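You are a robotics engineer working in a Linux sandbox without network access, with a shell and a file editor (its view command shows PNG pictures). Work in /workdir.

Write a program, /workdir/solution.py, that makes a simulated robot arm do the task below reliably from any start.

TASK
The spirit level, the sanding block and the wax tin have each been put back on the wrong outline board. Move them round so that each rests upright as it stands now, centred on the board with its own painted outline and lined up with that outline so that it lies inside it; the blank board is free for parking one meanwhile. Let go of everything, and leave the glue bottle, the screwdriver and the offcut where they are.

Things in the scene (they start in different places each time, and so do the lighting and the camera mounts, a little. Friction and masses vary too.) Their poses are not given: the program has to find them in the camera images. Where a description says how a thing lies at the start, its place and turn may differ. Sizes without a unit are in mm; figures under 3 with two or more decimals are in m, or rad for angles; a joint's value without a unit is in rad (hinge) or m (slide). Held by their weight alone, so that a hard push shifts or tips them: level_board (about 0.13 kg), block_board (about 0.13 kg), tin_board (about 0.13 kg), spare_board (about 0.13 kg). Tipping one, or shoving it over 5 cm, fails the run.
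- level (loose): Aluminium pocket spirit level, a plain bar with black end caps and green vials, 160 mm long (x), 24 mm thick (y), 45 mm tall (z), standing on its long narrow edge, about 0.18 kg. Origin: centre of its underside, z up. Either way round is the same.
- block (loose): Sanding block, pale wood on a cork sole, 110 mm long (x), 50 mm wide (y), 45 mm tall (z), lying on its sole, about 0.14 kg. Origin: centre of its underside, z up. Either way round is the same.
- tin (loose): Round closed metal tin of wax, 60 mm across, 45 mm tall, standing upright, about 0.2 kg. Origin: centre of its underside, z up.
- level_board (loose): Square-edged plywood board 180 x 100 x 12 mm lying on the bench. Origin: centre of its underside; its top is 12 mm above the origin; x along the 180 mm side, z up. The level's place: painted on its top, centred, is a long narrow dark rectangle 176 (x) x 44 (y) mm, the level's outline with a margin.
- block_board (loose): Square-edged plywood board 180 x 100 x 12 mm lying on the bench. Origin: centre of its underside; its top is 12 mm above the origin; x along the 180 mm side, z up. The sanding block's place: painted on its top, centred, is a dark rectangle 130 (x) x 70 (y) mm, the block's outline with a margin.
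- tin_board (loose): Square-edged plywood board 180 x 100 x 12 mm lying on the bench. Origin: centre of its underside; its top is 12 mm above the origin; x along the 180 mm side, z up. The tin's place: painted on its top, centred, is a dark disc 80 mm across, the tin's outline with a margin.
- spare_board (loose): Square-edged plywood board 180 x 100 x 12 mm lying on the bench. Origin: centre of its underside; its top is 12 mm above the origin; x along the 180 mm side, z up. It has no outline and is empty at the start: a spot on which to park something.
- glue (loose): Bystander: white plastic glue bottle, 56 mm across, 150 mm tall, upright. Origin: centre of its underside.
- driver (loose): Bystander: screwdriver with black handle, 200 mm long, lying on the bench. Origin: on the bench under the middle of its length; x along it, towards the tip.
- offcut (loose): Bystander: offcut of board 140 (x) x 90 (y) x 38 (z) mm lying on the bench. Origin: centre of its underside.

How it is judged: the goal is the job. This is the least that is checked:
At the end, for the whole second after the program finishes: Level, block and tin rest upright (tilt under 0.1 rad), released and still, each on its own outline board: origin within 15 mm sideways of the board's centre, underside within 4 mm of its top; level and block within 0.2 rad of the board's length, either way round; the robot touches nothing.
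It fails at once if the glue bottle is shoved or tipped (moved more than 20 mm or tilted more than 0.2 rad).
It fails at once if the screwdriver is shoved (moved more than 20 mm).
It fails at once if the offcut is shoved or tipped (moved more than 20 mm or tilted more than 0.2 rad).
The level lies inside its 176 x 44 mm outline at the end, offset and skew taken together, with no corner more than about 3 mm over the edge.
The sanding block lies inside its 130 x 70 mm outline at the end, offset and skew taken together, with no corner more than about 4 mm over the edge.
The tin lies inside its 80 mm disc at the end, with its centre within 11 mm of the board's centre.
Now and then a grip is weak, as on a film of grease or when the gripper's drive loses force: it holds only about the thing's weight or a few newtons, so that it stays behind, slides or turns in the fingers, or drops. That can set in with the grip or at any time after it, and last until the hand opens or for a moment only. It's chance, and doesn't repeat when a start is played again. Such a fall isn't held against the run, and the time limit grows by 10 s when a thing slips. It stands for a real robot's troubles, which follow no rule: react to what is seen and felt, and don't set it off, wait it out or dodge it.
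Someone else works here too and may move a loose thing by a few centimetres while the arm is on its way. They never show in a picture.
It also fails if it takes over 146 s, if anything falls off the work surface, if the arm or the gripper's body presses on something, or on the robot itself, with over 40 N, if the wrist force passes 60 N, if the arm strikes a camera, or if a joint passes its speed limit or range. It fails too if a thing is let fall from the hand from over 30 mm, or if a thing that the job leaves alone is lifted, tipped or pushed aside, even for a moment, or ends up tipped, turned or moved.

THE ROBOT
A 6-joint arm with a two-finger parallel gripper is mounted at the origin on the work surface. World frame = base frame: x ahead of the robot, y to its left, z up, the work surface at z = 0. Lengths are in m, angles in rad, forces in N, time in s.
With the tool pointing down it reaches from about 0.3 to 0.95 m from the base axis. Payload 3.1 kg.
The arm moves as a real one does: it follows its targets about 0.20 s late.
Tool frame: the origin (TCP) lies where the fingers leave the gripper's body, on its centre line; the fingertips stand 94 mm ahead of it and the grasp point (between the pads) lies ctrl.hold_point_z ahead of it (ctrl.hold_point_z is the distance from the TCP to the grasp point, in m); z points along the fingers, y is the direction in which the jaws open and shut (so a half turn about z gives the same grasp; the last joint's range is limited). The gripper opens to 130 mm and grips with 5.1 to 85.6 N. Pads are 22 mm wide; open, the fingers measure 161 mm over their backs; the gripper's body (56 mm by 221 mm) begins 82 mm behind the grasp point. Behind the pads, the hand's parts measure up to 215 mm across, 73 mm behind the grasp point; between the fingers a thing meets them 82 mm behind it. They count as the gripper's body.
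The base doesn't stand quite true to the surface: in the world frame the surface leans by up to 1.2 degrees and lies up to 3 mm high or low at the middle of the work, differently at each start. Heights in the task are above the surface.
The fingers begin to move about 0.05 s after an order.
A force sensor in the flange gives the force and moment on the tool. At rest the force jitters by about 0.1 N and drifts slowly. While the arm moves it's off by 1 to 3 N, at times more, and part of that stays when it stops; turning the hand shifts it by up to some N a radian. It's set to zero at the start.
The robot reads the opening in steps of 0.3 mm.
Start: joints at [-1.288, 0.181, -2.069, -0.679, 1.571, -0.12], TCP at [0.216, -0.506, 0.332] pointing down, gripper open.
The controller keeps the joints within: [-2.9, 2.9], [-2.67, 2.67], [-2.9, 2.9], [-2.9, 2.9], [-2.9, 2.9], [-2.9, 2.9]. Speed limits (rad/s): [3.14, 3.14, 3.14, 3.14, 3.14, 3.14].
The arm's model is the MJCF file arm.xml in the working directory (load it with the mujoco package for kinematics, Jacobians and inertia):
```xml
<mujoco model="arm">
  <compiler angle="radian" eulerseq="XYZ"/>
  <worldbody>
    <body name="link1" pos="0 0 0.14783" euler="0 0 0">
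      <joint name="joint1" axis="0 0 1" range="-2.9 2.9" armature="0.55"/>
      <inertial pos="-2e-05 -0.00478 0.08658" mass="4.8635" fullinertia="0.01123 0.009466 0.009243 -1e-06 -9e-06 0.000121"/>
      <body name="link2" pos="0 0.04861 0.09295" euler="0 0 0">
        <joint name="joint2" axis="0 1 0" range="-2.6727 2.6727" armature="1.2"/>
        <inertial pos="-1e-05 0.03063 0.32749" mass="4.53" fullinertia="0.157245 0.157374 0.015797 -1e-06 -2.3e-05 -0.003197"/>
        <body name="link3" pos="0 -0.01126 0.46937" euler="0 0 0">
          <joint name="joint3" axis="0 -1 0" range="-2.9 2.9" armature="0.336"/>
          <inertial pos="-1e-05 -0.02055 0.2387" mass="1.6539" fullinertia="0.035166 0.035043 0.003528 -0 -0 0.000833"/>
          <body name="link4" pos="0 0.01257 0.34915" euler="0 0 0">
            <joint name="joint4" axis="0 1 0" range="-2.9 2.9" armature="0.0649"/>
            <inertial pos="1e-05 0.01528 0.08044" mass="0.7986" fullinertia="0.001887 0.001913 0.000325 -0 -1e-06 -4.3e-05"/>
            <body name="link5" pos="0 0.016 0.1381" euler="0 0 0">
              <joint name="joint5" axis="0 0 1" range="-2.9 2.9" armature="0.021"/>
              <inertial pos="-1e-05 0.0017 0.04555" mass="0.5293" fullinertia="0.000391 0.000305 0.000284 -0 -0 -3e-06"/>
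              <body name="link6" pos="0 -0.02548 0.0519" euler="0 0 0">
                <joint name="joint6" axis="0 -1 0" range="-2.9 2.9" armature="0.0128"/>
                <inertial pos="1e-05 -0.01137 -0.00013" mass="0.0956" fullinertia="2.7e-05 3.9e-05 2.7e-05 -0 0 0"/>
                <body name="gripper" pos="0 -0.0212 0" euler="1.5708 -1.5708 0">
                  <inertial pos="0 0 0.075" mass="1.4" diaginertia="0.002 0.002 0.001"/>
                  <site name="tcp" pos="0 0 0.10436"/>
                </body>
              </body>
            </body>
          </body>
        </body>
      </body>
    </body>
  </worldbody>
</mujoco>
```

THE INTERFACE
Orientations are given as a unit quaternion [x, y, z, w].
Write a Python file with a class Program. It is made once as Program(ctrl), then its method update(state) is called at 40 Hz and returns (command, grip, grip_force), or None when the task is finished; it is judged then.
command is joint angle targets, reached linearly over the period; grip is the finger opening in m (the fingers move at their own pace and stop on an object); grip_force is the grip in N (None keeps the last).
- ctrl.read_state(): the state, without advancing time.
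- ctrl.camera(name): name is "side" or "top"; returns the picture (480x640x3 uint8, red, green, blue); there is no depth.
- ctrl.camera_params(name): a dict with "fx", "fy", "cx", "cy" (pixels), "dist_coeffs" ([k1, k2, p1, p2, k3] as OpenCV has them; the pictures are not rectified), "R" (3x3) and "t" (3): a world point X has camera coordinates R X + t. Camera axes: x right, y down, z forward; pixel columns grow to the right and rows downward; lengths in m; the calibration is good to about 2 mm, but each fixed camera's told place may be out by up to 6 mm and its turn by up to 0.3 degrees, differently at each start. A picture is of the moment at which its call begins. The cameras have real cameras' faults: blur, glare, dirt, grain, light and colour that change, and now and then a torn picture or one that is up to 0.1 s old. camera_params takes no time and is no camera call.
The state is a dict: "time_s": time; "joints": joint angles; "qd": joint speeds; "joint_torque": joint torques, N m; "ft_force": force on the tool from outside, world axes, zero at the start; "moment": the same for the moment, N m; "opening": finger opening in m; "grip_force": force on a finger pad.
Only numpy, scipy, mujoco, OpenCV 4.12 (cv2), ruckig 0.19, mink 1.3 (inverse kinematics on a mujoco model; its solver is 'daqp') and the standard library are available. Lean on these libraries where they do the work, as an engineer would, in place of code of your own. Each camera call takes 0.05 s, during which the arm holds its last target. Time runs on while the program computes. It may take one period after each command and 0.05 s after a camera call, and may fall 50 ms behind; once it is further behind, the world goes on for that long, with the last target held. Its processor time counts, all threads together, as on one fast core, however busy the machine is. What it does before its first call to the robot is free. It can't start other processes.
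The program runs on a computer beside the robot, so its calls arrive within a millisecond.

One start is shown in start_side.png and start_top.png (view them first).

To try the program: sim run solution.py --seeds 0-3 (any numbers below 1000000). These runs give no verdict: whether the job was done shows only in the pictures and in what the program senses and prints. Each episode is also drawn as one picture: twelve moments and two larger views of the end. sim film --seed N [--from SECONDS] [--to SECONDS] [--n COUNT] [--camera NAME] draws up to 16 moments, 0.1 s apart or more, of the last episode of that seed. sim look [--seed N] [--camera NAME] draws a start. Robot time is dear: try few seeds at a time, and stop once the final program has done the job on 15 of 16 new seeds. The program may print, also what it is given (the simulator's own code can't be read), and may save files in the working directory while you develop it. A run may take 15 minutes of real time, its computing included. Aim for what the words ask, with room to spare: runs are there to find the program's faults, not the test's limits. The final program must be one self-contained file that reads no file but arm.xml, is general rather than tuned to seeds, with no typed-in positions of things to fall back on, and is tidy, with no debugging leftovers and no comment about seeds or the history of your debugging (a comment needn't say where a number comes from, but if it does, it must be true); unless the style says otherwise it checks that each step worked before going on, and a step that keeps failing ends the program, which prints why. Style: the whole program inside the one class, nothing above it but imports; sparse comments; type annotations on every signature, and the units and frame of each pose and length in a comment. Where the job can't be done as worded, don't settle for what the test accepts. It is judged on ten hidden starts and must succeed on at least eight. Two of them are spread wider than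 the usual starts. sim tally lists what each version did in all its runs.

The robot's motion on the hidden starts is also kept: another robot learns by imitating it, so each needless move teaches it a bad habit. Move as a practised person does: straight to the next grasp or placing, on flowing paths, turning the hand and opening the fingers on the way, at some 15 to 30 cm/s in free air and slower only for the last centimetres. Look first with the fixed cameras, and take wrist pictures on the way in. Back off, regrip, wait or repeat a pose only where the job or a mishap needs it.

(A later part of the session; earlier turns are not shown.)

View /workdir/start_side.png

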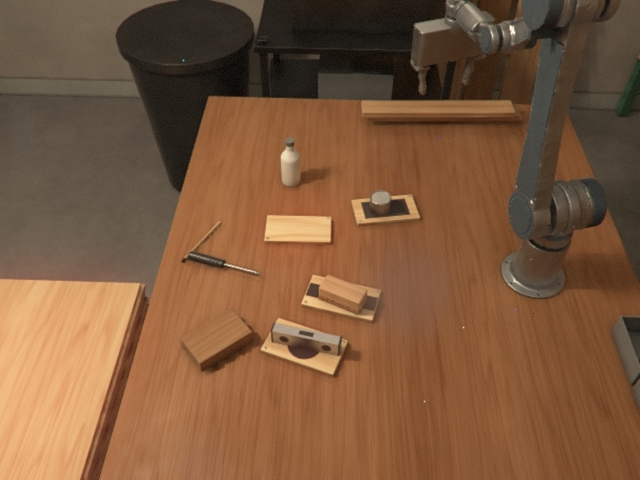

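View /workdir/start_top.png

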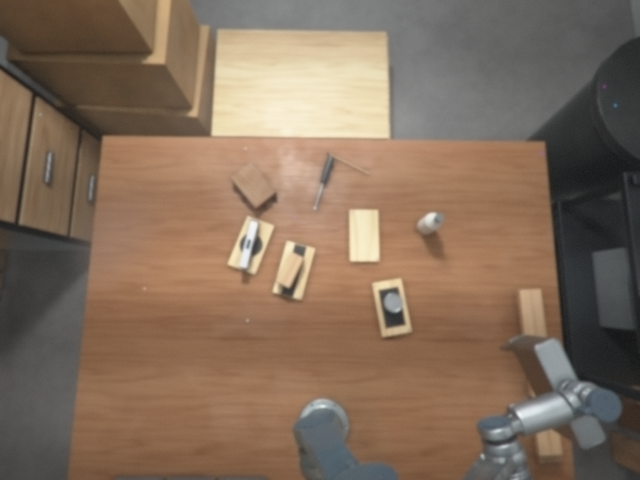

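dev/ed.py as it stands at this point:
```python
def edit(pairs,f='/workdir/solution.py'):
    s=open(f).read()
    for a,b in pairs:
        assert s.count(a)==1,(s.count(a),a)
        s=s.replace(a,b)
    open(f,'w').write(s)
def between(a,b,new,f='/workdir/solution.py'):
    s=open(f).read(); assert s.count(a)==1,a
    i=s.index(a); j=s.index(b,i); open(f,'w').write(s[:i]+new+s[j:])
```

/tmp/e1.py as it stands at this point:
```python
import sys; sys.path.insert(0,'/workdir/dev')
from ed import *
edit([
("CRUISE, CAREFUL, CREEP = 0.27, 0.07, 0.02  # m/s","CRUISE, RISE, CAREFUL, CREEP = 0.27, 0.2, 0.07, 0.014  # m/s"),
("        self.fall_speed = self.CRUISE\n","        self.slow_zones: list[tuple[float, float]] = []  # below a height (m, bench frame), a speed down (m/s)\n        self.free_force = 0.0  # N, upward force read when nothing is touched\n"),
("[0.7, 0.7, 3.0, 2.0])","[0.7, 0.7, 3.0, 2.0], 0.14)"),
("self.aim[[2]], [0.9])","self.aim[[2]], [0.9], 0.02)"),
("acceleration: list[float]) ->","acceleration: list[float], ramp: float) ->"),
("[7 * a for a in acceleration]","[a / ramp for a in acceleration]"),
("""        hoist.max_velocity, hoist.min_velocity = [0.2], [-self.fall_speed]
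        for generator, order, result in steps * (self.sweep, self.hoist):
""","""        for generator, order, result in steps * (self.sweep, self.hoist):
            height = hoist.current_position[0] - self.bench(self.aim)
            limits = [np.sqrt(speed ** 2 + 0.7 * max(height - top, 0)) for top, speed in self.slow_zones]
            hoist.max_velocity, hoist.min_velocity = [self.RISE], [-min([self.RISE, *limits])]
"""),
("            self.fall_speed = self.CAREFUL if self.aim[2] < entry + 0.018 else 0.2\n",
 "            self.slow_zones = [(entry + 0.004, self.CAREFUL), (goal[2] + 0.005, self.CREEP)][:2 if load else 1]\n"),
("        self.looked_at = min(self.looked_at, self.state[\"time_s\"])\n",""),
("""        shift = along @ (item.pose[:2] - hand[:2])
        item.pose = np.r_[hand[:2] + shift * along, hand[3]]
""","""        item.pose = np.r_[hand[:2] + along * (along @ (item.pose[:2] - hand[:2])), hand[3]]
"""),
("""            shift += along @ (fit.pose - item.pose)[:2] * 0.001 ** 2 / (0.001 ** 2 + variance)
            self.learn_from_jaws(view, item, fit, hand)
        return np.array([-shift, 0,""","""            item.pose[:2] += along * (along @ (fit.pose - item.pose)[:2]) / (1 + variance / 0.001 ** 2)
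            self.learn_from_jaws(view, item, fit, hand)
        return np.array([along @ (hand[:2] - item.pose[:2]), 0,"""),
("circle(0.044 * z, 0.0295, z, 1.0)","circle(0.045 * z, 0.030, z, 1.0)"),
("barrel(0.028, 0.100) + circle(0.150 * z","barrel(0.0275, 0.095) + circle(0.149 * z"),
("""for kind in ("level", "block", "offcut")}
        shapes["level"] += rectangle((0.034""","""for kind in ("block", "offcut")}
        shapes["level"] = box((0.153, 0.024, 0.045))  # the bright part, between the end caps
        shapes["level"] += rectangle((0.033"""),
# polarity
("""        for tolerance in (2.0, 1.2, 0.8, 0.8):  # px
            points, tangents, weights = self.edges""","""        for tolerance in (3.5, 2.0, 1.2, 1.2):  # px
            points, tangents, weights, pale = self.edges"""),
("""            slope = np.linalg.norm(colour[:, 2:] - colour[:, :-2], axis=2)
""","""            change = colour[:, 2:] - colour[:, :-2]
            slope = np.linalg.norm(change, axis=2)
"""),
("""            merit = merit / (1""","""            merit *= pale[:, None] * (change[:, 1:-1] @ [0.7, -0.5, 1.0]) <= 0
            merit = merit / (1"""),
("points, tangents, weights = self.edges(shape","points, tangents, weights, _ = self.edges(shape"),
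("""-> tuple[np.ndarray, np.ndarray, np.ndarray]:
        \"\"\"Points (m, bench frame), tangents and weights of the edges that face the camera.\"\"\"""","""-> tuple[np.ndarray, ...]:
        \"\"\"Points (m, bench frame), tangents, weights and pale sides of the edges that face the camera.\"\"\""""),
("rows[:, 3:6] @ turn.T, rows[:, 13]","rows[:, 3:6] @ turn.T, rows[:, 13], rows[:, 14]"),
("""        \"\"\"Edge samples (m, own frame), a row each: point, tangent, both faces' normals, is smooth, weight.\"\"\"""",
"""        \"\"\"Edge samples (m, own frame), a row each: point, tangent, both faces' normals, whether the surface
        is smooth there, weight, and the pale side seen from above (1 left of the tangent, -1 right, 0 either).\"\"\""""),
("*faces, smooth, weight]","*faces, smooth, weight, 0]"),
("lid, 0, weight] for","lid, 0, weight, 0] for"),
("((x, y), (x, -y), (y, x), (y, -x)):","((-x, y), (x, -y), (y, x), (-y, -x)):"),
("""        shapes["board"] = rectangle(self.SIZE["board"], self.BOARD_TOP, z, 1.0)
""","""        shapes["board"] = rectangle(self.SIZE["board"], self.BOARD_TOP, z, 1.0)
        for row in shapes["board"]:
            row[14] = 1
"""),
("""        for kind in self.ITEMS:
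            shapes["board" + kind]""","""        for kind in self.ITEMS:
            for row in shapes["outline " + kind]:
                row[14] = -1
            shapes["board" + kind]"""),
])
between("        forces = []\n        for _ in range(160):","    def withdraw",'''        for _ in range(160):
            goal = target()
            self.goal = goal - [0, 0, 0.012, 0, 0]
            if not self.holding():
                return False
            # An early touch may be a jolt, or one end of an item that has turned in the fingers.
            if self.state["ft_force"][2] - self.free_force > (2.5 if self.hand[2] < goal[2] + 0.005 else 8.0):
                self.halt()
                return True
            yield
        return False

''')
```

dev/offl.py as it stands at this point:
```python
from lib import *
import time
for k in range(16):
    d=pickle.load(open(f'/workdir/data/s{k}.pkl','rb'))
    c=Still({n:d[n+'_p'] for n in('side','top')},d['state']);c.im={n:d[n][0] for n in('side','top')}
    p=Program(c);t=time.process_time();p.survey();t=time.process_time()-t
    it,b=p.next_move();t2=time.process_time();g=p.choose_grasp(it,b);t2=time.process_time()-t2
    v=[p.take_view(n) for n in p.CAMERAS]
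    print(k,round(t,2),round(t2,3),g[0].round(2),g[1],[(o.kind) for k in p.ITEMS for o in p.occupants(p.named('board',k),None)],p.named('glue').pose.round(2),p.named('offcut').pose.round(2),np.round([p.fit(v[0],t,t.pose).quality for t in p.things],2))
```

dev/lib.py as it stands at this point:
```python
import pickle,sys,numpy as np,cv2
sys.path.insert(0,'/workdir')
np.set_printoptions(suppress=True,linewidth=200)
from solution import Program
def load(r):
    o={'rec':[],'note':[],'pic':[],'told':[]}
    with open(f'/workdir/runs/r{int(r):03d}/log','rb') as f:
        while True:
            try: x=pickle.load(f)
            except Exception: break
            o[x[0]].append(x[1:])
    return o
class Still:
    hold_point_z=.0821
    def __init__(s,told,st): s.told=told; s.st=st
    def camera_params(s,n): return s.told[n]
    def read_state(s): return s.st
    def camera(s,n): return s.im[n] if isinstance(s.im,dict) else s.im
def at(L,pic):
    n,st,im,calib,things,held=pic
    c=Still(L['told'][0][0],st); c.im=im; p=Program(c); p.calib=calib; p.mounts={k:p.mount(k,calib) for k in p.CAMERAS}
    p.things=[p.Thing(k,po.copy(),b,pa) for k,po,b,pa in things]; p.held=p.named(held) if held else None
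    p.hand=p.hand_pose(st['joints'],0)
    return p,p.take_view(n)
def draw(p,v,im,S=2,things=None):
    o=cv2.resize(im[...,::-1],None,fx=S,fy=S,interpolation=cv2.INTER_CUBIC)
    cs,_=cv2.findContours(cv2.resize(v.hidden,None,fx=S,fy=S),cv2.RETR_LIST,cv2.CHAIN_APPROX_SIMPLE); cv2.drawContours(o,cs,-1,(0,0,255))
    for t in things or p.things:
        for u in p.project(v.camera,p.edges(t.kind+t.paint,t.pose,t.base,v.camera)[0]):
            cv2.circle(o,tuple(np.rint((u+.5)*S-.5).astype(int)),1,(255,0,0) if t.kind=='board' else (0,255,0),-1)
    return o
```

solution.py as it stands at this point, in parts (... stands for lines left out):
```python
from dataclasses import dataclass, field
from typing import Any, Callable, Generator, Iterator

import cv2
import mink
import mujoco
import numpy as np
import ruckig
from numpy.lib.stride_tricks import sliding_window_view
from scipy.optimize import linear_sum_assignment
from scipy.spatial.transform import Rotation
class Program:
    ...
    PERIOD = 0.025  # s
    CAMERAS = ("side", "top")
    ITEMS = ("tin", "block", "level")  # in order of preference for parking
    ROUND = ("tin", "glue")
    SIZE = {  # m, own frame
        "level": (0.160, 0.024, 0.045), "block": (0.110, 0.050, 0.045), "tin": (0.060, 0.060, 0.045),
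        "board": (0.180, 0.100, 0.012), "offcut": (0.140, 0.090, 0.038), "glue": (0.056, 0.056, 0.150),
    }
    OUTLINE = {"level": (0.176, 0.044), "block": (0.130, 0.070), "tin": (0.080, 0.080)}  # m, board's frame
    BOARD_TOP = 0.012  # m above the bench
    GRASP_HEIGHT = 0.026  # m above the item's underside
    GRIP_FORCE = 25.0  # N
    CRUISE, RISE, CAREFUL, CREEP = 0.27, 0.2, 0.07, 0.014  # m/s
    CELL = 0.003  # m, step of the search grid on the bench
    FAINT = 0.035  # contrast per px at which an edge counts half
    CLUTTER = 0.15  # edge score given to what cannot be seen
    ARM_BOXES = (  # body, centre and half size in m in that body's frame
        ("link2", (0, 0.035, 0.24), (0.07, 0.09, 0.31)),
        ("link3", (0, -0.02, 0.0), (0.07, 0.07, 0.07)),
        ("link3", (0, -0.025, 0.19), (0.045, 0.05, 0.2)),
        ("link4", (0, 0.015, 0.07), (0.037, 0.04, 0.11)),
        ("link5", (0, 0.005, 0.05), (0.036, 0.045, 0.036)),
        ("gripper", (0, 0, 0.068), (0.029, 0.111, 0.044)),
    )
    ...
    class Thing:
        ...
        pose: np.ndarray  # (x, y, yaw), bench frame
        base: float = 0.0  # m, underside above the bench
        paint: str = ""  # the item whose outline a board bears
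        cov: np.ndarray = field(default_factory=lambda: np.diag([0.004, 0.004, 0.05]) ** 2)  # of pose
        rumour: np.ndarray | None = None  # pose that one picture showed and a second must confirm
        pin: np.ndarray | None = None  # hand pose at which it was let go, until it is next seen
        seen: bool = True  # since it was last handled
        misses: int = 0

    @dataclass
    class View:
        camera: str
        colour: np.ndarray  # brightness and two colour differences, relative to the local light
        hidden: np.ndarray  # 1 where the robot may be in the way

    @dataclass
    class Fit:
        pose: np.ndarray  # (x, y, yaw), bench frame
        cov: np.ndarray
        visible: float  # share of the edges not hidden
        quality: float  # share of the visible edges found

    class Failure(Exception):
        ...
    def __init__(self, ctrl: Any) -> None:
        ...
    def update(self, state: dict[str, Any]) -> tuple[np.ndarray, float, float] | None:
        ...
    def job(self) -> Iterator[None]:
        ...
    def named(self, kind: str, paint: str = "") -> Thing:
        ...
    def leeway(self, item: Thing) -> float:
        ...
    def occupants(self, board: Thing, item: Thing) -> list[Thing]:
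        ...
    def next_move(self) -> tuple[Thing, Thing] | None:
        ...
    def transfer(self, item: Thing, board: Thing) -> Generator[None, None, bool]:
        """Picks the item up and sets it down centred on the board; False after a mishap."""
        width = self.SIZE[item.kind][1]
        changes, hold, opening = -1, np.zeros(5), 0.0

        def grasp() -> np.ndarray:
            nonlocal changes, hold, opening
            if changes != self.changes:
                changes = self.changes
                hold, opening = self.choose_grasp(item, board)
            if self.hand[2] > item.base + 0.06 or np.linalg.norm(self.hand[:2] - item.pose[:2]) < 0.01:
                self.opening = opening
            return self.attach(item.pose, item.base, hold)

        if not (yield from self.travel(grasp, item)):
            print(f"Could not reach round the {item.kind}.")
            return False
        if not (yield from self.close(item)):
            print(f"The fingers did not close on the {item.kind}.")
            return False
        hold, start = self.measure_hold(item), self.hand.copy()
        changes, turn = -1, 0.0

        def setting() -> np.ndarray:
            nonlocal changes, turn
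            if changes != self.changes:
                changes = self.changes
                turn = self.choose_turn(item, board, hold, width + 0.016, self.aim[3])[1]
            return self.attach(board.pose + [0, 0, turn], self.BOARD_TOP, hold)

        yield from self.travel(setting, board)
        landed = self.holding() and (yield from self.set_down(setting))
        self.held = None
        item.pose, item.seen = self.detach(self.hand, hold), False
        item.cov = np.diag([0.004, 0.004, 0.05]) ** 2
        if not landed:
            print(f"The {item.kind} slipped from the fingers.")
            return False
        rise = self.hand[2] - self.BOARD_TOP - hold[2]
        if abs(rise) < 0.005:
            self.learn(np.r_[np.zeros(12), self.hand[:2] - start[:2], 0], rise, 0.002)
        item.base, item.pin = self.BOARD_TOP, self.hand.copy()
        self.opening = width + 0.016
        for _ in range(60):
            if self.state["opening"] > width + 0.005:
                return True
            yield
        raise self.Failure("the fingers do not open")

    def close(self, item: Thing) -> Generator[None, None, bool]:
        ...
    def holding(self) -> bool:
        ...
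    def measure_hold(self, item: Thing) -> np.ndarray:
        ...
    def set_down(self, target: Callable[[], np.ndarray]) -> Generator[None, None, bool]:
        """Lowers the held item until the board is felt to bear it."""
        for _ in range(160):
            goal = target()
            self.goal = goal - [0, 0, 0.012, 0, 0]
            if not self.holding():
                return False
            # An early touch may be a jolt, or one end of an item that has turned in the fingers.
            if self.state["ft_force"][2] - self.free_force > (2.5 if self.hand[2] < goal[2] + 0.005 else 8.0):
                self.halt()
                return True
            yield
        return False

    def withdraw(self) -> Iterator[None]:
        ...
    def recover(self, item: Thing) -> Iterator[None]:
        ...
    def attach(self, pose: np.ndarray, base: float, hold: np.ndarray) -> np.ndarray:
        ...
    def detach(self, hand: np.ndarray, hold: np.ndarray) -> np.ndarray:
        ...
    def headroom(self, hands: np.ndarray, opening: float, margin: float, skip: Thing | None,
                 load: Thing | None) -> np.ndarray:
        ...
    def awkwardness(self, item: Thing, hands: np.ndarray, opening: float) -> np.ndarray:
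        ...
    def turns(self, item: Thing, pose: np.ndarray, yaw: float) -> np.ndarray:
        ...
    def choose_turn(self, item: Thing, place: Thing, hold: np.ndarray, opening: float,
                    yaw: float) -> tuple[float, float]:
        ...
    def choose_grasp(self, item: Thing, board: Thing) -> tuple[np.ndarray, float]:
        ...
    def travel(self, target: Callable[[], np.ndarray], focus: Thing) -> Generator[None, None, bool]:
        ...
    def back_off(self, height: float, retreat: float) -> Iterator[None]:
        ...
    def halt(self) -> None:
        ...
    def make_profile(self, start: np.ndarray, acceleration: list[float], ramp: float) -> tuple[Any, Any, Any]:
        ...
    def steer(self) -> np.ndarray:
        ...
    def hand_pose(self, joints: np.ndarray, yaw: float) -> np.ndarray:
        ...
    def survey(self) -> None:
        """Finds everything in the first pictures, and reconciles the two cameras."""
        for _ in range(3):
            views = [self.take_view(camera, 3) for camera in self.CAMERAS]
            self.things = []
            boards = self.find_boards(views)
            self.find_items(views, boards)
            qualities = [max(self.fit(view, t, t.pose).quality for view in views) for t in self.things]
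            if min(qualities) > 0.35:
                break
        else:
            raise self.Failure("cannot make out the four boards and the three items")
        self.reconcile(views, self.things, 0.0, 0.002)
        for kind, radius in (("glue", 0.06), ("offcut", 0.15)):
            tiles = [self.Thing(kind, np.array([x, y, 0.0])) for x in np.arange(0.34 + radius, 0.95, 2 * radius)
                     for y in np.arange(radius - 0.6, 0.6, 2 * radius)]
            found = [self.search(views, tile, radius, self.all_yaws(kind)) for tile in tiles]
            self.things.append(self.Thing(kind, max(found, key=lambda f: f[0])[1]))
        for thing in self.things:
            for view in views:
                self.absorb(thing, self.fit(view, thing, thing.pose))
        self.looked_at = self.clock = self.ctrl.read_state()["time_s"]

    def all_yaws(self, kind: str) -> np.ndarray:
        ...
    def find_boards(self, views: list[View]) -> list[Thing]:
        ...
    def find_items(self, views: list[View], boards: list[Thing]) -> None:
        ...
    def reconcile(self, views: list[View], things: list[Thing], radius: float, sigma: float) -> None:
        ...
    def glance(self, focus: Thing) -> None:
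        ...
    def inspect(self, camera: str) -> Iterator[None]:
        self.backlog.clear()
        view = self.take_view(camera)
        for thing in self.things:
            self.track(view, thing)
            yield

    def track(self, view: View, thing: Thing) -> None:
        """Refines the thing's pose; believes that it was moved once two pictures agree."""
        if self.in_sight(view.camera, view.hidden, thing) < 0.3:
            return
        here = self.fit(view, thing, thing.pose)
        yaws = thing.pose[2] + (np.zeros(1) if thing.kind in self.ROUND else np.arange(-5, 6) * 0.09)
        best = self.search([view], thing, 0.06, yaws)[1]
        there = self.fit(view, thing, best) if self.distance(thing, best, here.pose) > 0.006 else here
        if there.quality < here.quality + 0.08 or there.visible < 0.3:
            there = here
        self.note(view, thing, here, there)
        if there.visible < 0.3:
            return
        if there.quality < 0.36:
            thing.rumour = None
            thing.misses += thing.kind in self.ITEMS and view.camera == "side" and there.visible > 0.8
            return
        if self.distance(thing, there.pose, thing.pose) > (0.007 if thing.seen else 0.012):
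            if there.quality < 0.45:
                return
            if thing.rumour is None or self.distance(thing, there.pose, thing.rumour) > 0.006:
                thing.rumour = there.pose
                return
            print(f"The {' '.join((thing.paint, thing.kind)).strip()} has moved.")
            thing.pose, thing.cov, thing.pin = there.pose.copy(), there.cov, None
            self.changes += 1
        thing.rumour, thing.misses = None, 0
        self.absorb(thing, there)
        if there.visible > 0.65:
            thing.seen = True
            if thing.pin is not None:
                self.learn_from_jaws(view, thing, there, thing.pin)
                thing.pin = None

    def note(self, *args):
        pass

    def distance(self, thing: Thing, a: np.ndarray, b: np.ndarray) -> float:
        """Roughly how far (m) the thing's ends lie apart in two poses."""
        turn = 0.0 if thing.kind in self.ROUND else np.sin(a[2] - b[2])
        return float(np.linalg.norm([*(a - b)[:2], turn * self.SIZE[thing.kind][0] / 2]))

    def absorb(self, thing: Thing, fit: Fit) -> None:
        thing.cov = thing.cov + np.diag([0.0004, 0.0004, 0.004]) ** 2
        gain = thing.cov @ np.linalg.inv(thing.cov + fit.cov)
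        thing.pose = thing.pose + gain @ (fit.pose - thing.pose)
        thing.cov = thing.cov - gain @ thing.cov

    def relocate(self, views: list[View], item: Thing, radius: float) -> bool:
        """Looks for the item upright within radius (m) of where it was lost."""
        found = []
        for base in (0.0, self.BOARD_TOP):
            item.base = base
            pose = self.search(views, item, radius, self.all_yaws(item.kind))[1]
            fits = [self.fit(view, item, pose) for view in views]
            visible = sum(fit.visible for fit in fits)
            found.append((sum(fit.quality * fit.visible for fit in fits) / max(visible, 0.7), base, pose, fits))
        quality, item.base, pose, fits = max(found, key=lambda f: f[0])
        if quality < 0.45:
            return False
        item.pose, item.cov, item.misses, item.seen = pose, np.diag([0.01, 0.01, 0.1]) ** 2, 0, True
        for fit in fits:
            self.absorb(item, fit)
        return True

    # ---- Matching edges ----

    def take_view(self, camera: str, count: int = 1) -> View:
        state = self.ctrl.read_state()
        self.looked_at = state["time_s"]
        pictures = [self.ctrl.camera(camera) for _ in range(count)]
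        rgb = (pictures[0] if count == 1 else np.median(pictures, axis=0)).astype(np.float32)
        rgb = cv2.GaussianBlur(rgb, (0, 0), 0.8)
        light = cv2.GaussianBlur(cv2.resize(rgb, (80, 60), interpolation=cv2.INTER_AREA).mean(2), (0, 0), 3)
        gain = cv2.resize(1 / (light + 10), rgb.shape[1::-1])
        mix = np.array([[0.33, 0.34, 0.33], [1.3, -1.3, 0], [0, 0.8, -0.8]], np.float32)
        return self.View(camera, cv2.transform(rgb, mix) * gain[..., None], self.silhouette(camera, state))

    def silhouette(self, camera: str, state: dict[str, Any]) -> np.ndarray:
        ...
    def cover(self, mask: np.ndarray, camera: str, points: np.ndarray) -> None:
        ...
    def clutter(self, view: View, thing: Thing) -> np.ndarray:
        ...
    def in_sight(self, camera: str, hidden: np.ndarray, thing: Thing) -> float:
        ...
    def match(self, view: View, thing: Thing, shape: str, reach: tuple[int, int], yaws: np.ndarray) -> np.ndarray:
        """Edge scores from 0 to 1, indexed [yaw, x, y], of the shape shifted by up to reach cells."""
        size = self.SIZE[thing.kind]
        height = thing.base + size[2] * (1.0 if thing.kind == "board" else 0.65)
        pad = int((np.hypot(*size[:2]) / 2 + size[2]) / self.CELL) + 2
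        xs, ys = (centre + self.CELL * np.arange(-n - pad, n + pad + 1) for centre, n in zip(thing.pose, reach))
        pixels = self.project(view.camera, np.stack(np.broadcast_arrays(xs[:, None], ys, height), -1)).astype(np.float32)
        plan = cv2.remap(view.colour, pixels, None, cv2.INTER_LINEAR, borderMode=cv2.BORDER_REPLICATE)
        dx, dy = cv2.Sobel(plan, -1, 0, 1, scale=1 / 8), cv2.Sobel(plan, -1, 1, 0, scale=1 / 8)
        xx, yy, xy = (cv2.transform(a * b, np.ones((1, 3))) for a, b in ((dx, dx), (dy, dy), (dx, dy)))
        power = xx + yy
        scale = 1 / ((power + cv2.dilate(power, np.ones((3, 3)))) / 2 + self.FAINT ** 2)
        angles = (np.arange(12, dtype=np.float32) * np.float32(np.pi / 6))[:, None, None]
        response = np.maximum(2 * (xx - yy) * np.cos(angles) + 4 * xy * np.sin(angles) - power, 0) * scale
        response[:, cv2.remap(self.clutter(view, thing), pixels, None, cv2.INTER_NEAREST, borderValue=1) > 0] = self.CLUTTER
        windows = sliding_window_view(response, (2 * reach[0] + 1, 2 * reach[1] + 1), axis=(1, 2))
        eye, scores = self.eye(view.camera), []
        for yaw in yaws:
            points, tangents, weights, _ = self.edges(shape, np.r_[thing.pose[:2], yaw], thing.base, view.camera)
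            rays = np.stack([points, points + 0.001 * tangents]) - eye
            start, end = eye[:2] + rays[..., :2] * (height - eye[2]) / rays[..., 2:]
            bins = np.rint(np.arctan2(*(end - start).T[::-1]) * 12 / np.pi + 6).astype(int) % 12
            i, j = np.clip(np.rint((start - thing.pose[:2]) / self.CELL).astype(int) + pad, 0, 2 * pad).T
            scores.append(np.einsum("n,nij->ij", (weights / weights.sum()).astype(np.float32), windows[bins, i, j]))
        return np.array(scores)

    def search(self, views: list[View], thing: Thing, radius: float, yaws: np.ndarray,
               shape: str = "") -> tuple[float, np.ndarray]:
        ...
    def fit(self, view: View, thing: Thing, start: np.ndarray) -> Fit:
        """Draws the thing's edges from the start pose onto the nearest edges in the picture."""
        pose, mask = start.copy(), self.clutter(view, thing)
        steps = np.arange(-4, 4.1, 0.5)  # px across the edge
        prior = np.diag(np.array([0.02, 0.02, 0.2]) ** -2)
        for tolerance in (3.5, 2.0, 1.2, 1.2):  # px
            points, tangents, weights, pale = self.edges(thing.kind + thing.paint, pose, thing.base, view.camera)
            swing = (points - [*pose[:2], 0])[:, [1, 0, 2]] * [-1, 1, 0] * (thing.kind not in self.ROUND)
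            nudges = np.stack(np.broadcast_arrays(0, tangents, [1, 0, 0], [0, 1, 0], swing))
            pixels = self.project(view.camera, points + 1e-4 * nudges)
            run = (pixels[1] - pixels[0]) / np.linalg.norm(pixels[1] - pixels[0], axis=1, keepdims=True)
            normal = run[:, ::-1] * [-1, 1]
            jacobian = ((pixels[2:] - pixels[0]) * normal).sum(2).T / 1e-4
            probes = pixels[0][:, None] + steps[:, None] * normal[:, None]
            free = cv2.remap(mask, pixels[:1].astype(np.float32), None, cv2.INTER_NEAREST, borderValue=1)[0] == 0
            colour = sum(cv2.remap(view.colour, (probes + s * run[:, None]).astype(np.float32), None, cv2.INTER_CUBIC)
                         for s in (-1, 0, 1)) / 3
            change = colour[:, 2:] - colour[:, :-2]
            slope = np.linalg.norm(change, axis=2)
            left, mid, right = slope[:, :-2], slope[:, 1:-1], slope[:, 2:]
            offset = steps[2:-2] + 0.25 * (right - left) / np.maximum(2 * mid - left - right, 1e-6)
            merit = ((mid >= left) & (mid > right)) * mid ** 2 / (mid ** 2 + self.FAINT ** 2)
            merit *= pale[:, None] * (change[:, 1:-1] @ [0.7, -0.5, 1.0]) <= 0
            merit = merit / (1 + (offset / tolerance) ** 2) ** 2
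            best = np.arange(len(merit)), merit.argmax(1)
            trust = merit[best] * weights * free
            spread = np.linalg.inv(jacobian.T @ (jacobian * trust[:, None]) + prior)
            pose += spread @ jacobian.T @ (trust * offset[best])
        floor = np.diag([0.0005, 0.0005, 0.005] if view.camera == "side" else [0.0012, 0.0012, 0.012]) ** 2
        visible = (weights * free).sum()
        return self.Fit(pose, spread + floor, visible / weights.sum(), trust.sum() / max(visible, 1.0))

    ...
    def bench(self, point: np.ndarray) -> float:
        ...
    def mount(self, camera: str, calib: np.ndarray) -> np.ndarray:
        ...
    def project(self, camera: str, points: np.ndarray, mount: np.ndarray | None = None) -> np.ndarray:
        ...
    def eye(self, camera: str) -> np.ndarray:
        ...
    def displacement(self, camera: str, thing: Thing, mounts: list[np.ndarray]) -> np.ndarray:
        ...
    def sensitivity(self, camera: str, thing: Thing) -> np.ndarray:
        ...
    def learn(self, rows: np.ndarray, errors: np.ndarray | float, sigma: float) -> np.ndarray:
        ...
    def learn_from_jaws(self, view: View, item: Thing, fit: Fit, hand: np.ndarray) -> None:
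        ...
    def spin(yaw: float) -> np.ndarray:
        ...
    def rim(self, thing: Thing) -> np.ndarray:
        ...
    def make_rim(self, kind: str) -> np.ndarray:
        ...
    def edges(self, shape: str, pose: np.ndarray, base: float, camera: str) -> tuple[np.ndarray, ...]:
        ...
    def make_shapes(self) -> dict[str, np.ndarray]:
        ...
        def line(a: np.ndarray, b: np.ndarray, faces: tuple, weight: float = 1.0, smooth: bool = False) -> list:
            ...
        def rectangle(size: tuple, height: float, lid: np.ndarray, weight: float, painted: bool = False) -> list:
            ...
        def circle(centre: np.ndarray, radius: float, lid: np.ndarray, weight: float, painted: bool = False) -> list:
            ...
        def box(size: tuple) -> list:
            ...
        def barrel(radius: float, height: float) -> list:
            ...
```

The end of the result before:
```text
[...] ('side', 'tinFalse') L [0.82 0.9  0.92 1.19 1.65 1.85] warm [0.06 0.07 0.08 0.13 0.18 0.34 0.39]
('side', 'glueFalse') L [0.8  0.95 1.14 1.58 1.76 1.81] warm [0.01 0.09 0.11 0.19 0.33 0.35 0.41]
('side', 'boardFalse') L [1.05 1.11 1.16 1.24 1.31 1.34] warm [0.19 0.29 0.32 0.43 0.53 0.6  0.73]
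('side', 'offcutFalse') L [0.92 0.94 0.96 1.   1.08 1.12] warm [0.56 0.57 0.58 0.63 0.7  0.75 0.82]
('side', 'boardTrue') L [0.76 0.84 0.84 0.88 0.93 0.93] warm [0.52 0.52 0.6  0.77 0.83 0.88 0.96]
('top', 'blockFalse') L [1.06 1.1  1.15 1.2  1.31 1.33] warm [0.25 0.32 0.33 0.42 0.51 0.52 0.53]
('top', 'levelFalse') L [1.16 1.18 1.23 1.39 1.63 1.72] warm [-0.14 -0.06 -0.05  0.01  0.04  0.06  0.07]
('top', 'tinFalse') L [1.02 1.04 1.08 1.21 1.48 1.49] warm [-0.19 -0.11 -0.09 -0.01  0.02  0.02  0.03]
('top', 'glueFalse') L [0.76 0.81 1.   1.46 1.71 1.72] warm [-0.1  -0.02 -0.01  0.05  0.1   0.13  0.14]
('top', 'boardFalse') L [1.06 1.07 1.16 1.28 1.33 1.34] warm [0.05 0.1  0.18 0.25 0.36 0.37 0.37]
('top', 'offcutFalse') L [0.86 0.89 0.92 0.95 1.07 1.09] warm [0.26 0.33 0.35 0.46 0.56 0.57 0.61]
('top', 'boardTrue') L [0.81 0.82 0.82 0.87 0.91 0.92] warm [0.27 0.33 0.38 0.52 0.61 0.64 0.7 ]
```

```bash
cd /workdir; cat > /tmp/e2.py <<'E'
import sys; sys.path.insert(0,'/workdir/dev')
from ed import *
edit([
("    BOARD_TOP = 0.012  # m above the bench\n","""    SPOTS = {  # m, own frame: points at which a thing shows its plain colour
        "level": [(x, 0, 0.045) for x in (-0.065, -0.048, -0.03, 0.03, 0.048, 0.065)],
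        "block": [(x, y, 0.045) for x in (-0.045, -0.022, 0, 0.022, 0.045) for y in (-0.016, 0, 0.016)],
        "tin": [(x, y, 0.045) for x in (-0.014, 0, 0.014) for y in (-0.014, 0, 0.014)],
        "glue": [(0, 0, z) for z in (0.05, 0.065, 0.08, 0.095, 0.11)],
    }
    BOARD_TOP = 0.012  # m above the bench
"""),
("        hidden: np.ndarray  # 1 where the robot may be in the way\n","""        hidden: np.ndarray  # 1 where the robot may be in the way
        warmth: float  # of the bench's colour
"""),
("        misses: int = 0\n","""        misses: int = 0  # pictures in a row in which it should have shown and did not
        earlier: dict[str, Any] = field(default_factory=dict)  # by camera, a view of it where it is now
"""),
("""        return self.View(camera, cv2.transform(rgb, mix) * gain[..., None], self.silhouette(camera, state))
""","""        colour = cv2.transform(rgb, mix) * gain[..., None]
        bench = self.project(camera, np.mgrid[0.3:0.9:0.04, -0.5:0.5:0.04, 0:1].reshape(3, 1, -1).transpose(1, 2, 0))
        warmth = np.median(self.warmth(cv2.remap(colour, bench.astype(np.float32), None, cv2.INTER_NEAREST)))
        return self.View(camera, colour, self.silhouette(camera, state), float(warmth))

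    @staticmethod
    def warmth(colour: np.ndarray) -> np.ndarray:
        \"\"\"Red less blue, over brightness.\"\"\"
        return (colour[..., 1] / 1.3 + colour[..., 2] / 0.8) / (colour[..., 0] + 1e-3)

    def likeness(self, view: View, kind: str, colour: np.ndarray, hidden: np.ndarray) -> np.ndarray:
        \"\"\"From 0.3 to 1, how well colours suit lit pale wood (the block) or metal and plastic (the rest).\"\"\"
        cooler = view.warmth - self.warmth(colour)
        if kind == "block":
            tint, light = (0.55 - cooler) / 0.15, (colour[..., 0] - 0.75) / 0.25
        else:
            tint, light = (cooler - 0.2) / 0.2, (colour[..., 0] - 0.55) / 0.25
        return np.where(hidden > 0, 0.8, 0.3 + 0.7 * np.clip(np.minimum(tint, light), 0, 1))

    def spots(self, thing: Thing, pose: np.ndarray) -> np.ndarray:
        return np.array(self.SPOTS[thing.kind]) @ self.spin(pose[2]).T + [*pose[:2], thing.base]
"""),
("""        return self.Fit(pose, spread + floor, visible / weights.sum(), trust.sum() / max(visible, 1.0))
""","""        quality = trust.sum() / max(visible, 1.0)
        if thing.kind in self.SPOTS:
            pixels = self.project(view.camera, self.spots(thing, pose)[None]).astype(np.float32)
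            colour, hidden = (cv2.remap(image, pixels, None, cv2.INTER_NEAREST) for image in (view.colour, mask))
            quality *= self.likeness(view, thing.kind, colour, hidden).mean()
        return self.Fit(pose, spread + floor, visible / weights.sum(), quality)
"""),
("        item.pose, item.seen = self.detach(self.hand, hold), False\n","        item.pose, item.seen, item.earlier = self.detach(self.hand, hold), False, {}\n"),
("            self.goal = goal - [0, 0, 0.012, 0, 0]","            self.goal = goal - [0, 0, 0.02, 0, 0]"),
("                self.absorb(thing, self.fit(view, thing, thing.pose))\n","                self.absorb(thing, self.fit(view, thing, thing.pose))\n                thing.earlier[view.camera] = view\n"),
])
between("        response[:, cv2.remap(self.clutter","        return np.array(scores)",'''        hidden = cv2.remap(self.clutter(view, thing), pixels, None, cv2.INTER_NEAREST, borderValue=1)
        response[:, hidden > 0] = self.CLUTTER
        layers = np.concatenate([response, [self.likeness(view, thing.kind, plan, hidden).astype(np.float32)]])
        windows = sliding_window_view(layers, (2 * reach[0] + 1, 2 * reach[1] + 1), axis=(1, 2))
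        eye, scores = self.eye(view.camera), []

        def cells(points: np.ndarray) -> np.ndarray:
            rays = points - eye
            return ((eye - thing.pose)[:2] + rays[:, :2] * (height - eye[2]) / rays[:, 2:]).T / self.CELL + pad

        for yaw in yaws:
            pose = np.r_[thing.pose[:2], yaw]
            points, tangents, weights, _ = self.edges(shape, pose, thing.base, view.camera)
            run = cells(points + 0.001 * tangents) - cells(points)
            bins = np.rint(np.arctan2(run[1], run[0]) * 12 / np.pi + 6).astype(int) % 12
            i, j = np.clip(np.rint(cells(points)).astype(int), 0, 2 * pad)
            score = np.einsum("n,nij->ij", (weights / weights.sum()).astype(np.float32), windows[bins, i, j])
            if thing.kind in self.SPOTS:
                i, j = np.clip(np.rint(cells(self.spots(thing, pose))).astype(int), 0, 2 * pad)
                score *= windows[12, i, j].mean(0)
            scores.append(score)
''')
between("    def track(self","    def note(",'''    def track(self, view: View, thing: Thing) -> None:
        """Refines the thing's pose; believes that it was moved once two pictures agree."""
        if self.in_sight(view.camera, view.hidden, thing) < 0.3:
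            return
        here = self.fit(view, thing, thing.pose)
        yaws = thing.pose[2] + (np.zeros(1) if thing.kind in self.ROUND else np.arange(-5, 6) * 0.09)
        best = self.search([view], thing, 0.06, yaws)[1]
        fit = here
        if self.distance(thing, best, here.pose) > 0.006:
            there = self.fit(view, thing, best)
            if there.visible > 0.3 and there.quality > here.quality + 0.08 and self.is_news(view, thing, here, there):
                fit = there
        self.note(view, thing, here, fit)
        if fit.visible < 0.3:
            return
        if fit.quality < 0.3:
            thing.rumour = None
            thing.misses += thing.kind in self.ITEMS and view.camera == "side" and fit.visible > 0.8
            return
        if self.distance(thing, fit.pose, thing.pose) > (0.008 if thing.seen else 0.012):
            if fit.quality < 0.42:
                return
            if thing.rumour is None or self.distance(thing, fit.pose, thing.rumour) > 0.006:
                thing.rumour = fit.pose
                return
            print(f"The {' '.join((thing.paint, thing.kind)).strip()} has moved.")
            thing.pose, thing.cov, thing.pin, thing.earlier = fit.pose.copy(), fit.cov, None, {}
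            self.changes += 1
        thing.rumour, thing.misses = None, 0
        self.absorb(thing, fit)
        if self.in_sight(view.camera, view.hidden, thing) > 0.9:
            thing.earlier[view.camera] = view
        if fit.visible > 0.65:
            thing.seen = True
            if thing.pin is not None:
                self.learn_from_jaws(view, thing, fit, thing.pin)
                thing.pin = None

    def is_news(self, view: View, thing: Thing, here: Fit, there: Fit) -> bool:
        """Whether a better fit elsewhere is new, rather than a shadow or likeness that was there before."""
        if view.camera not in thing.earlier:
            return view.camera == "side"
        old = thing.earlier[view.camera]
        old = replace(old, hidden=old.hidden | view.hidden)
        lead = self.fit(old, thing, there.pose).quality - self.fit(old, thing, here.pose).quality
        return there.quality - here.quality > lead + 0.2

''')
between("    def relocate(self","    # ---- Matching",'''    def relocate(self, views: list[View], item: Thing, radius: float) -> bool:
        """Looks for the item upright within radius (m) of where it was lost."""
        last = item.pose
        for radius in (radius, 0.015):
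            item.pose = self.search(views, item, radius, self.all_yaws(item.kind))[1]
            on_board = any((np.abs((item.pose - b.pose)[:2] @ self.spin(b.pose[2])[:2, :2]) < [0.09, 0.05]).all()
                           for b in self.things if b.kind == "board")
            item.base = self.BOARD_TOP if on_board else 0.0
        fits = [self.fit(view, item, item.pose) for view in views]
        if sum(fit.quality * fit.visible for fit in fits) / max(sum(fit.visible for fit in fits), 0.7) < 0.45:
            item.pose = last
            return False
        item.cov, item.misses, item.seen, item.earlier = np.diag([0.01, 0.01, 0.1]) ** 2, 0, True, {}
        for fit in fits:
            self.absorb(item, fit)
        return True

''')
edit([("import dataclass, field","import dataclass, field, replace")])
E
python /tmp/e2.py
sed -i "s|for p in s.w.pics: pickle.dump(('pic',\*p,|for p in s.w.pics: s.np+=1; np.save(f'{s.name}/{s.np}.npy',p[2]); pickle.dump(('pic',p[0],p[1],f'{s.name}/{s.np}.npy',|" dev/wrap.txt
sed -i "s|            o\[x\[0\]\].append(x\[1:\])|            if x[0]=='pic' and isinstance(x[3],str): x=(*x[:3],np.load('/workdir/'+x[3],mmap_mode='r'),*x[4:])\n&|" dev/lib.py
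cat > dev/offl.py <<'E'
from lib import *
import time
from multiprocessing import Pool
def one(k):
    d=pickle.load(open(f'/workdir/data/s{k}.pkl','rb'))
    c=Still({n:d[n+'_p'] for n in('side','top')},d['state']);c.im={n:d[n][0] for n in('side','top')}
    p=Program(c)
    try: p.survey()
    except Exception as e: return f'{k} FAIL {e}',np.zeros((100,400,3),'u1')
    v=[p.take_view(n) for n in p.CAMERAS]
    occ=''.join(o.kind[0] for k in p.ITEMS for o in p.occupants(p.named('board',k),None))
    gs=[]
    for kk,b in(('tin',''),('block','block'),('level','level')):
        try: g=p.choose_grasp(p.named(kk),p.named('board',b)); 
        except Exception as e: gs.append(str(e)); continue
        if g[0][4] or g[1]<p.SIZE[kk][1]+.035: gs.append((kk,g[0].round(2).tolist(),g[1]))
    F=[[p.fit(x,t,t.pose) for t in p.things] for x in v]
    rel=[np.r_[(p.named(i).pose-p.named('board',b).pose)[:2]@p.spin(p.named('board',b).pose[2])[:2,:2]*1e3].round().astype(int).tolist() for i,b in(('tin','block'),('block','level'),('level','tin'))]
    s=f"{k} {occ} {rel} q {np.array([f.quality*100 for f in F[0]],int)} {np.array([f.quality*100 for f in F[1]],int)} d{max(np.abs(a.pose-b.pose)[:2].max() for a,b in list(zip(*F))[:7])*1e3:.1f} {gs}"
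    return s,draw(p,v[0],c.im['side'],2)[240:960:2,260:1000:2] if 0 else cv2.resize(draw(p,v[0],c.im['side'],2)[240:960,260:1000],None,fx=.64,fy=.64,interpolation=cv2.INTER_AREA)
R=Pool(4).map(one,range(64))
for s,_ in R: print(s)
for g in range(4): cv2.imwrite(f'/workdir/pics/o{g}.png',np.vstack([np.hstack([r[1] for r in R[g*16+i*4:g*16+i*4+4]]) for i in range(4)]))
E
OMP_NUM_THREADS=1 python dev/offl.py
```

```text
0 ltb [[11, 3], [3, 4], [-2, -3]] q [59 66 76 95 83 77 78 87 68] [66 42 77 88 84 79 64 72 46] d1.1 ['there is no room for the hand round the block', 'there is no room for the hand round the level']
1 ltb [[12, 5], [2, -5], [-3, -5]] q [72 71 86 93 74 79 77 75 62] [62 53 65 92 79 76 75 68 56] d2.0 ['there is no room for the hand round the block', 'there is no room for the hand round the level']
2 ltb [[22, 6], [-1, 5], [-2, -7]] q [68 77 71 90 73 57 64 82 54] [70 58 54 94 80 68 77 67 41] d1.2 ['there is no room for the hand round the block', 'there is no room for the hand round the level']
3 ltb [[3, 6], [0, 8], [1, -6]] q [62 78 75 95 84 69 83 72 71] [78 52 56 92 80 69 76 70 35] d1.2 ['there is no room for the hand round the block', 'there is no room for the hand round the level']
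4 ltb [[11, -8], [0, 10], [-4, 3]] q [69 53 79 92 82 88 87 72 70] [71 47 57 93 78 81 68 65 49] d2.2 ['there is no room for the hand round the block', 'there is no room for the hand round the level']
5 ltb [[23, -11], [-7, 10], [4, -12]] q [64 70 86 64 74 67 59 91 70] [60 76 72 93 79 75 67 72 54] d2.1 ['there is no room for the hand round the block', 'there is no room for the hand round the level']
6 ltb [[-36, -4], [1, -9], [7, -1]] q [68 77 77 95 90 78 82 80 53] [62 72 58 86 81 69 73 67 45] d1.9 [('block', [0.02, 0.0, 0.03, 0.0, 0.7], 0.09), 'there is no room for the hand round the level']
7 ltb [[-17, -5], [-1, 11], [2, 11]] q [68 73 84 92 91 89 79 78 66] [62 61 48 93 79 87 78 63 66] d1.9 ['there is no room for the hand round the block', 'there is no room for the hand round the level']
8 ltb [[3, 2], [-2, -2], [2, 3]] q [72 74 82 89 87 80 81 49 50] [69 65 54 91 79 75 78 73 37] d1.3 ['there is no room for the hand round the block', 'there is no room for the hand round the level']
9 ltb [[-6, -10], [3, 7], [3, -4]] q [40 77 76 89 71 76 50 67 62] [82 63 67 77 70 53 62 77 57] d2.6 ['there is no room for the hand round the block', 'there is no room for the hand round the level']
10 ltb [[-11, 10], [-6, 3], [-5, 9]] q [64 76 82 90 85 87 83 74 55] [69 54 64 92 77 81 77 70 53] d1.4 ['there is no room for the hand round the block', 'there is no room for the hand round the level']
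11 ltb [[3, -1], [-5, 7], [5, 1]] q [69 73 78 92 93 85 78 70 62] [59 52 53 74 77 74 63 42 43] d0.5 ['there is no room for the hand round the block', 'there is no room for the hand round the level']
12 ltb [[11, -6], [-1, 0], [7, 9]] q [67 81 75 92 77 85 76 81 59] [80 60 79 77 79 74 70 47 33] d1.0 ['there is no room for the hand round the block', 'there is no room for the hand round the level']
13 ltb [[12, 0], [-8, -1], [-4, -7]] q [71 74 69 91 91 89 87 61 71] [66 55 36 90 71 79 75 61 52] d2.6 ['there is no room for the hand round the block', 'there is no room for the hand round the level']
14 ltb [[4, 3], [-9, 9], [7, -4]] q [60 66 79 94 90 84 86 53 56] [63 65 76 92 76 73 81 31 47] d1.6 ['there is no room for the hand round the block', 'there is no room for the hand round the level']
15 ltb [[-2, 9], [-4, 2], [1, 10]] q [56 75 72 94 89 76 84 40 56] [68 61 62 87 77 68 67 44 53] d2.2 ['there is no room for the hand round the block', 'there is no room for the hand round the level']
16 ltb [[42, 1], [11, -14], [-1, -5]] q [61 67 82 89 90 90 86 41 65] [69 47 53 90 87 71 69 55 43] d2.8 [('block', [-0.02, 0.0, 0.03, 0.0, -0.7], 0.09), 'there is no room for the hand round the level']
17 ltb [[4, 1], [-2, -5], [-8, -8]] q [55 74 83 92 80 80 56 63 57] [63 45 48 91 75 81 67 72 59] d2.3 ['there is no room for the hand round the block', 'there is no room for the hand round the level']
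18 ltb [[-5, -1], [11, -2], [1, 10]] q [47 51 76 83 87 82 76 39 63] [57 64 75 88 80 72 73 51 62] d1.1 ['there is no room for the hand round the block', 'there is no room for the hand round the level']
19 ltb [[16, -10], [-3, 2], [2, 4]] q [66 82 73 96 79 78 85 71 58] [73 51 64 80 62 64 65 62 49] d2.2 ['there is no room for the hand round the block', 'there is no room for the hand round the level']
20 ltb [[3, -8], [32, 8], [-3, -9]] q [65 45 82 60 92 87 70 73 67] [65 47 73 59 81 77 71 66 69] d4.0 ['there is no room for the hand round the block', 'there is no room for the hand round the level']
21 ltb [[-3, 4], [-11, 2], [7, -3]] q [71 67 84 91 76 84 78 71 53] [55 57 71 92 77 73 74 61 44] d1.6 ['there is no room for the hand round the block', 'there is no room for the hand round the level']
22 ltb [[-24, -1], [9, 2], [-2, 10]] q [68 79 69 91 88 79 83 73 54] [63 58 67 91 82 85 78 68 38] d1.1 ['there is no room for the hand round the block', 'there is no room for the hand round the level']
23 ltb [[2, 9], [8, -5], [1, 6]] q [68 79 82 96 91 94 85 59 53] [68 61 79 93 82 78 81 34 43] d1.7 ['there is no room for the hand round the block', 'there is no room for the hand round the level']
24 ltb [[7, -4], [-9, 1], [-6, 3]] q [69 71 74 91 78 74 79 79 63] [65 69 68 93 83 74 70 66 51] d1.5 ['there is no room for the hand round the block', 'there is no room for the hand round the level']
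25 ltb [[31, 2], [3, -10], [-3, -2]] q [64 71 81 93 90 82 89 53 56] [67 76 74 88 81 72 67 46 48] d5.7 [('block', [-0.02, 0.0, 0.03, 0.0, -0.7], 0.09), 'there is no room for the hand round the level']
26 ltb [[-28, -4], [-9, 10], [4, -1]] q [80 74 74 95 93 80 85 70 61] [71 52 50 89 81 78 77 50 50] d1.0 [('block', [0.02, 0.0, 0.03, 0.0, 0.7], 0.09), 'there is no room for the hand round the level']
27 ltb [[29, -6], [1, 8], [0, 9]] q [61 66 84 92 82 88 80 75 53] [72 64 69 85 77 74 77 61 52] d1.5 [('block', [-0.02, 0.0, 0.03, 0.0, -0.7], 0.09), 'there is no room for the hand round the level']
28 ltb [[-17, 3], [7, -9], [1, -11]] q [67 63 83 96 91 91 87 58 51] [76 64 56 92 74 82 77 41 59] d2.7 ['there is no room for the hand round the block', 'there is no room for the hand round the level']
29 ltb [[0, -4], [13, 11], [-8, 11]] q [60 68 75 82 88 82 74 71 48] [74 47 75 91 83 77 76 69 42] d1.7 ['there is no room for the hand round the block', 'there is no room for the hand round the level']
30 ltb [[-6, -7], [1, -8], [-8, 8]] q [67 74 80 78 87 79 77 62 55] [68 57 65 93 79 82 77 69 47] d1.7 ['there is no room for the hand round the block', 'there is no room for the hand round the level']
31 ltb [[-25, 11], [9, -35], [0, 9]] q [59 66 52 75 72 73 15 53 49] [63 49 76 86 66 71 20 53 38] d9.8 ['there is no room for the hand round the block', 'there is no room for the hand round the level']
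32 ltb [[-13, 3], [-9, -8], [-8, -6]] q [74 69 76 93 75 82 73 78 66] [65 60 71 64 67 77 64 58 38] d1.6 ['there is no room for the hand round the block', 'there is no room for the hand round the level']
33 ltb [[-7, 0], [-7, -4], [1, -1]] q [53 74 83 90 87 90 78 72 61] [75 68 75 88 79 78 70 70 60] d1.1 ['there is no room for the hand round the block', 'there is no room for the hand round the level']
34 ltb [[-2, 3], [-38, 25], [2, -10]] q [70 46 84 47 87 89 53 80 60] [59 46 72 40 78 79 70 66 51] d3.5 ['there is no room for the hand round the block', 'there is no room for the hand round the level']
35 ltb [[24, 2], [-12, 7], [-2, 10]] q [65 73 80 94 88 88 82 43 56] [58 68 52 88 79 65 73 35 48] d1.9 ['there is no room for the hand round the block', 'there is no room for the hand round the level']
36 ltb [[-8, 4], [6, 3], [7, 4]] q [72 79 84 90 93 89 84 77 66] [68 52 77 82 88 80 79 57 51] d2.2 ['there is no room for the hand round the block', 'there is no room for the hand round the level']
37 ltb [[-6, 12], [-4, -9], [-7, -5]] q [67 75 78 88 87 70 60 76 62] [73 72 55 89 67 70 66 64 47] d2.5 ['there is no room for the hand round the block', 'there is no room for the hand round the level']
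38 ltb [[39, 0], [1, 5], [-6, 9]] q [74 77 76 95 90 86 88 48 50] [45 58 49 91 80 75 80 47 40] d2.4 [('block', [-0.02, 0.0, 0.03, 0.0, -0.7], 0.09), 'there is no room for the hand round the level']
39 ltb [[-28, 7], [5, 0], [4, -10]] q [62 59 80 91 86 91 85 58 77] [65 43 39 91 76 76 61 42 49] d1.7 [('block', [0.02, 0.0, 0.03, 0.0, 0.7], 0.09), 'there is no room for the hand round the level']
40 ltb [[9, 1], [5, 3], [6, -7]] q [63 69 86 94 81 76 61 73 64] [71 55 52 93 81 77 74 62 46] d6.2 ['there is no room for the hand round the block', 'there is no room for the hand round the level']
41 ltb [[17, -7], [7, 10], [4, -7]] q [66 82 84 90 88 91 81 74 62] [75 64 72 81 84 90 79 52 43] d1.2 ['there is no room for the hand round the block', 'there is no room for the hand round the level']
42 ltb [[-19, 1], [-9, 7], [6, 0]] q [47 75 73 92 90 76 71 72 62] [71 64 54 91 77 75 76 73 55] d3.1 ['there is no room for the hand round the block', 'there is no room for the hand round the level']
43 ltb [[24, 6], [-11, -9], [0, 5]] q [75 71 75 91 95 80 81 66 61] [57 61 48 81 92 79 77 46 51] d0.9 ['there is no room for the hand round the block', 'there is no room for the hand round the level']
44 ltb [[-18, -6], [12, -4], [-1, -7]] q [66 71 72 91 76 57 54 77 71] [68 69 69 93 70 72 73 48 43] d4.4 ['there is no room for the hand round the block', 'there is no room for the hand round the level']
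45 ltb [[12, -10], [-4, -7], [2, -11]] q [64 73 75 79 78 71 65 76 51] [69 44 54 93 76 70 74 66 46] d2.2 ['there is no room for the hand round the block', 'there is no room for the hand round the level']
46 ltb [[-7, -7], [-1, 11], [-6, 12]] q [63 71 82 95 92 81 83 60 52] [71 58 62 92 72 75 75 60 53] d2.3 ['there is no room for the hand round the block', 'there is no room for the hand round the level']
47 ltb [[26, 5], [-11, -3], [7, 10]] q [68 68 75 94 79 76 84 76 49] [59 51 57 85 85 78 75 69 46] d2.8 ['there is no room for the hand round the block', 'there is no room for the hand round the level']
48 ltb [[-37, -6], [-18, -6], [4, -5]] q [69 57 77 73 83 57 75 80 67] [62 46 67 92 86 73 66 73 48] d2.3 [('block', [0.02, 0.0, 0.03, 0.0, 0.7], 0.09), 'there is no room for the hand round the level']
49 FAIL cannot make out the four boards and the three items
50 ltb [[6, -2], [14, -12], [-7, 2]] q [51 70 85 94 91 91 87 51 59] [73 68 53 87 62 78 75 58 49] d1.0 ['there is no room for the hand round the block', 'there is no room for the hand round the level']
51 ltb [[-44, 8], [-12, 10], [-4, -12]] q [67 64 82 70 76 66 68 73 63] [74 52 75 94 78 79 77 69 67] d2.9 [('block', [0.02, 0.0, 0.03, 0.0, 0.7], 0.09), 'there is no room for the hand round the level']
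52 ltb [[17, 2], [-19, 3], [-6, -1]] q [50 65 66 93 87 72 84 59 64] [84 47 50 92 66 81 78 61 47] d2.5 ['there is no room for the hand round the block', 'there is no room for the hand round the level']
53 ltb [[-12, -9], [6, -9], [5, -2]] q [55 68 71 85 94 84 81 35 61] [91 51 72 87 79 69 72 43 54] d2.4 ['there is no room for the hand round the block', 'there is no room for the hand round the level']
54 ltb [[-23, -1], [7, -7], [9, 6]] q [66 68 82 91 88 90 84 77 63] [67 52 56 77 76 67 65 68 63] d1.6 ['there is no room for the hand round the block', 'there is no room for the hand round the level']
55 ltb [[-27, -11], [2, -6], [9, -3]] q [66 82 80 95 82 82 71 66 53] [60 67 73 93 84 83 71 68 59] d1.1 ['there is no room for the hand round the block', 'there is no room for the hand round the level']
56 ltb [[-6, -6], [4, 13], [-2, 5]] q [63 81 82 96 89 80 63 73 68] [62 61 47 61 49 57 57 64 62] d2.1 ['there is no room for the hand round the block', 'there is no room for the hand round the level']
57 ltb [[18, 0], [-7, 13], [-4, -3]] q [64 77 80 76 86 84 78 75 74] [62 65 70 85 86 77 74 71 36] d2.7 ['there is no room for the hand round the block', 'there is no room for the hand round the level']
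58 ltb [[27, 5], [19, 8], [1, 1]] q [69 76 77 95 91 87 85 55 66] [65 50 64 86 78 80 80 62 61] d1.4 [('block', [-0.02, 0.0, 0.03, 0.0, -0.7], 0.09), 'there is no room for the hand round the level']
59 ltb [[4, 1], [9, 8], [0, -4]] q [65 70 77 89 60 75 81 78 67] [74 57 78 93 72 82 76 74 62] d1.4 ['there is no room for the hand round the block', 'there is no room for the hand round the level']
60 ltb [[-7, -2], [12, 10], [-2, -9]] q [42 79 67 95 86 84 85 49 62] [65 64 75 74 76 78 69 52 51] d2.8 ['there is no room for the hand round the block', 'there is no room for the hand round the level']
61 ltb [[-28, -8], [-2, -6], [3, 9]] q [66 70 84 97 91 84 84 76 58] [76 43 51 92 75 79 77 55 54] d1.3 [('block', [0.02, 0.0, 0.03, 0.0, 0.7], 0.09), 'there is no room for the hand round the level']
62 ltb [[-2, -3], [13, -1], [4, -3]] q [70 77 76 83 87 76 84 72 57] [68 64 53 92 81 66 78 62 42] d1.4 ['there is no room for the hand round the block', 'there is no room for the hand round the level']
63 ltb [[4, -4], [0, 5], [-9, -11]] q [66 74 79 94 88 90 87 81 67] [60 58 63 92 77 79 66 49 44] d1.1 ['there is no room for the hand round the block', 'there is no room for the hand round the level']
Traceback (most recent call last):
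  File "/workdir/dev/offl.py", line 23, in <module>
    for g in range(4): cv2.imwrite(f'/workdir/pics/o{g}.png',np.vstack([np.hstack([r[1] for r in R[g*16+i*4:g*16+i*4+4]]) for i in range(4)]))
                                                                        ~~~~~~~~~^^^^^^^^^^^^^^^^^^^^^^^^^^^^^^^^^^^^^^^^
ValueError: all the input array dimensions except for the concatenation axis must match exactly, but along dimension 0, the array at index 0 has size 461 and the array at index 1 has size 100
```

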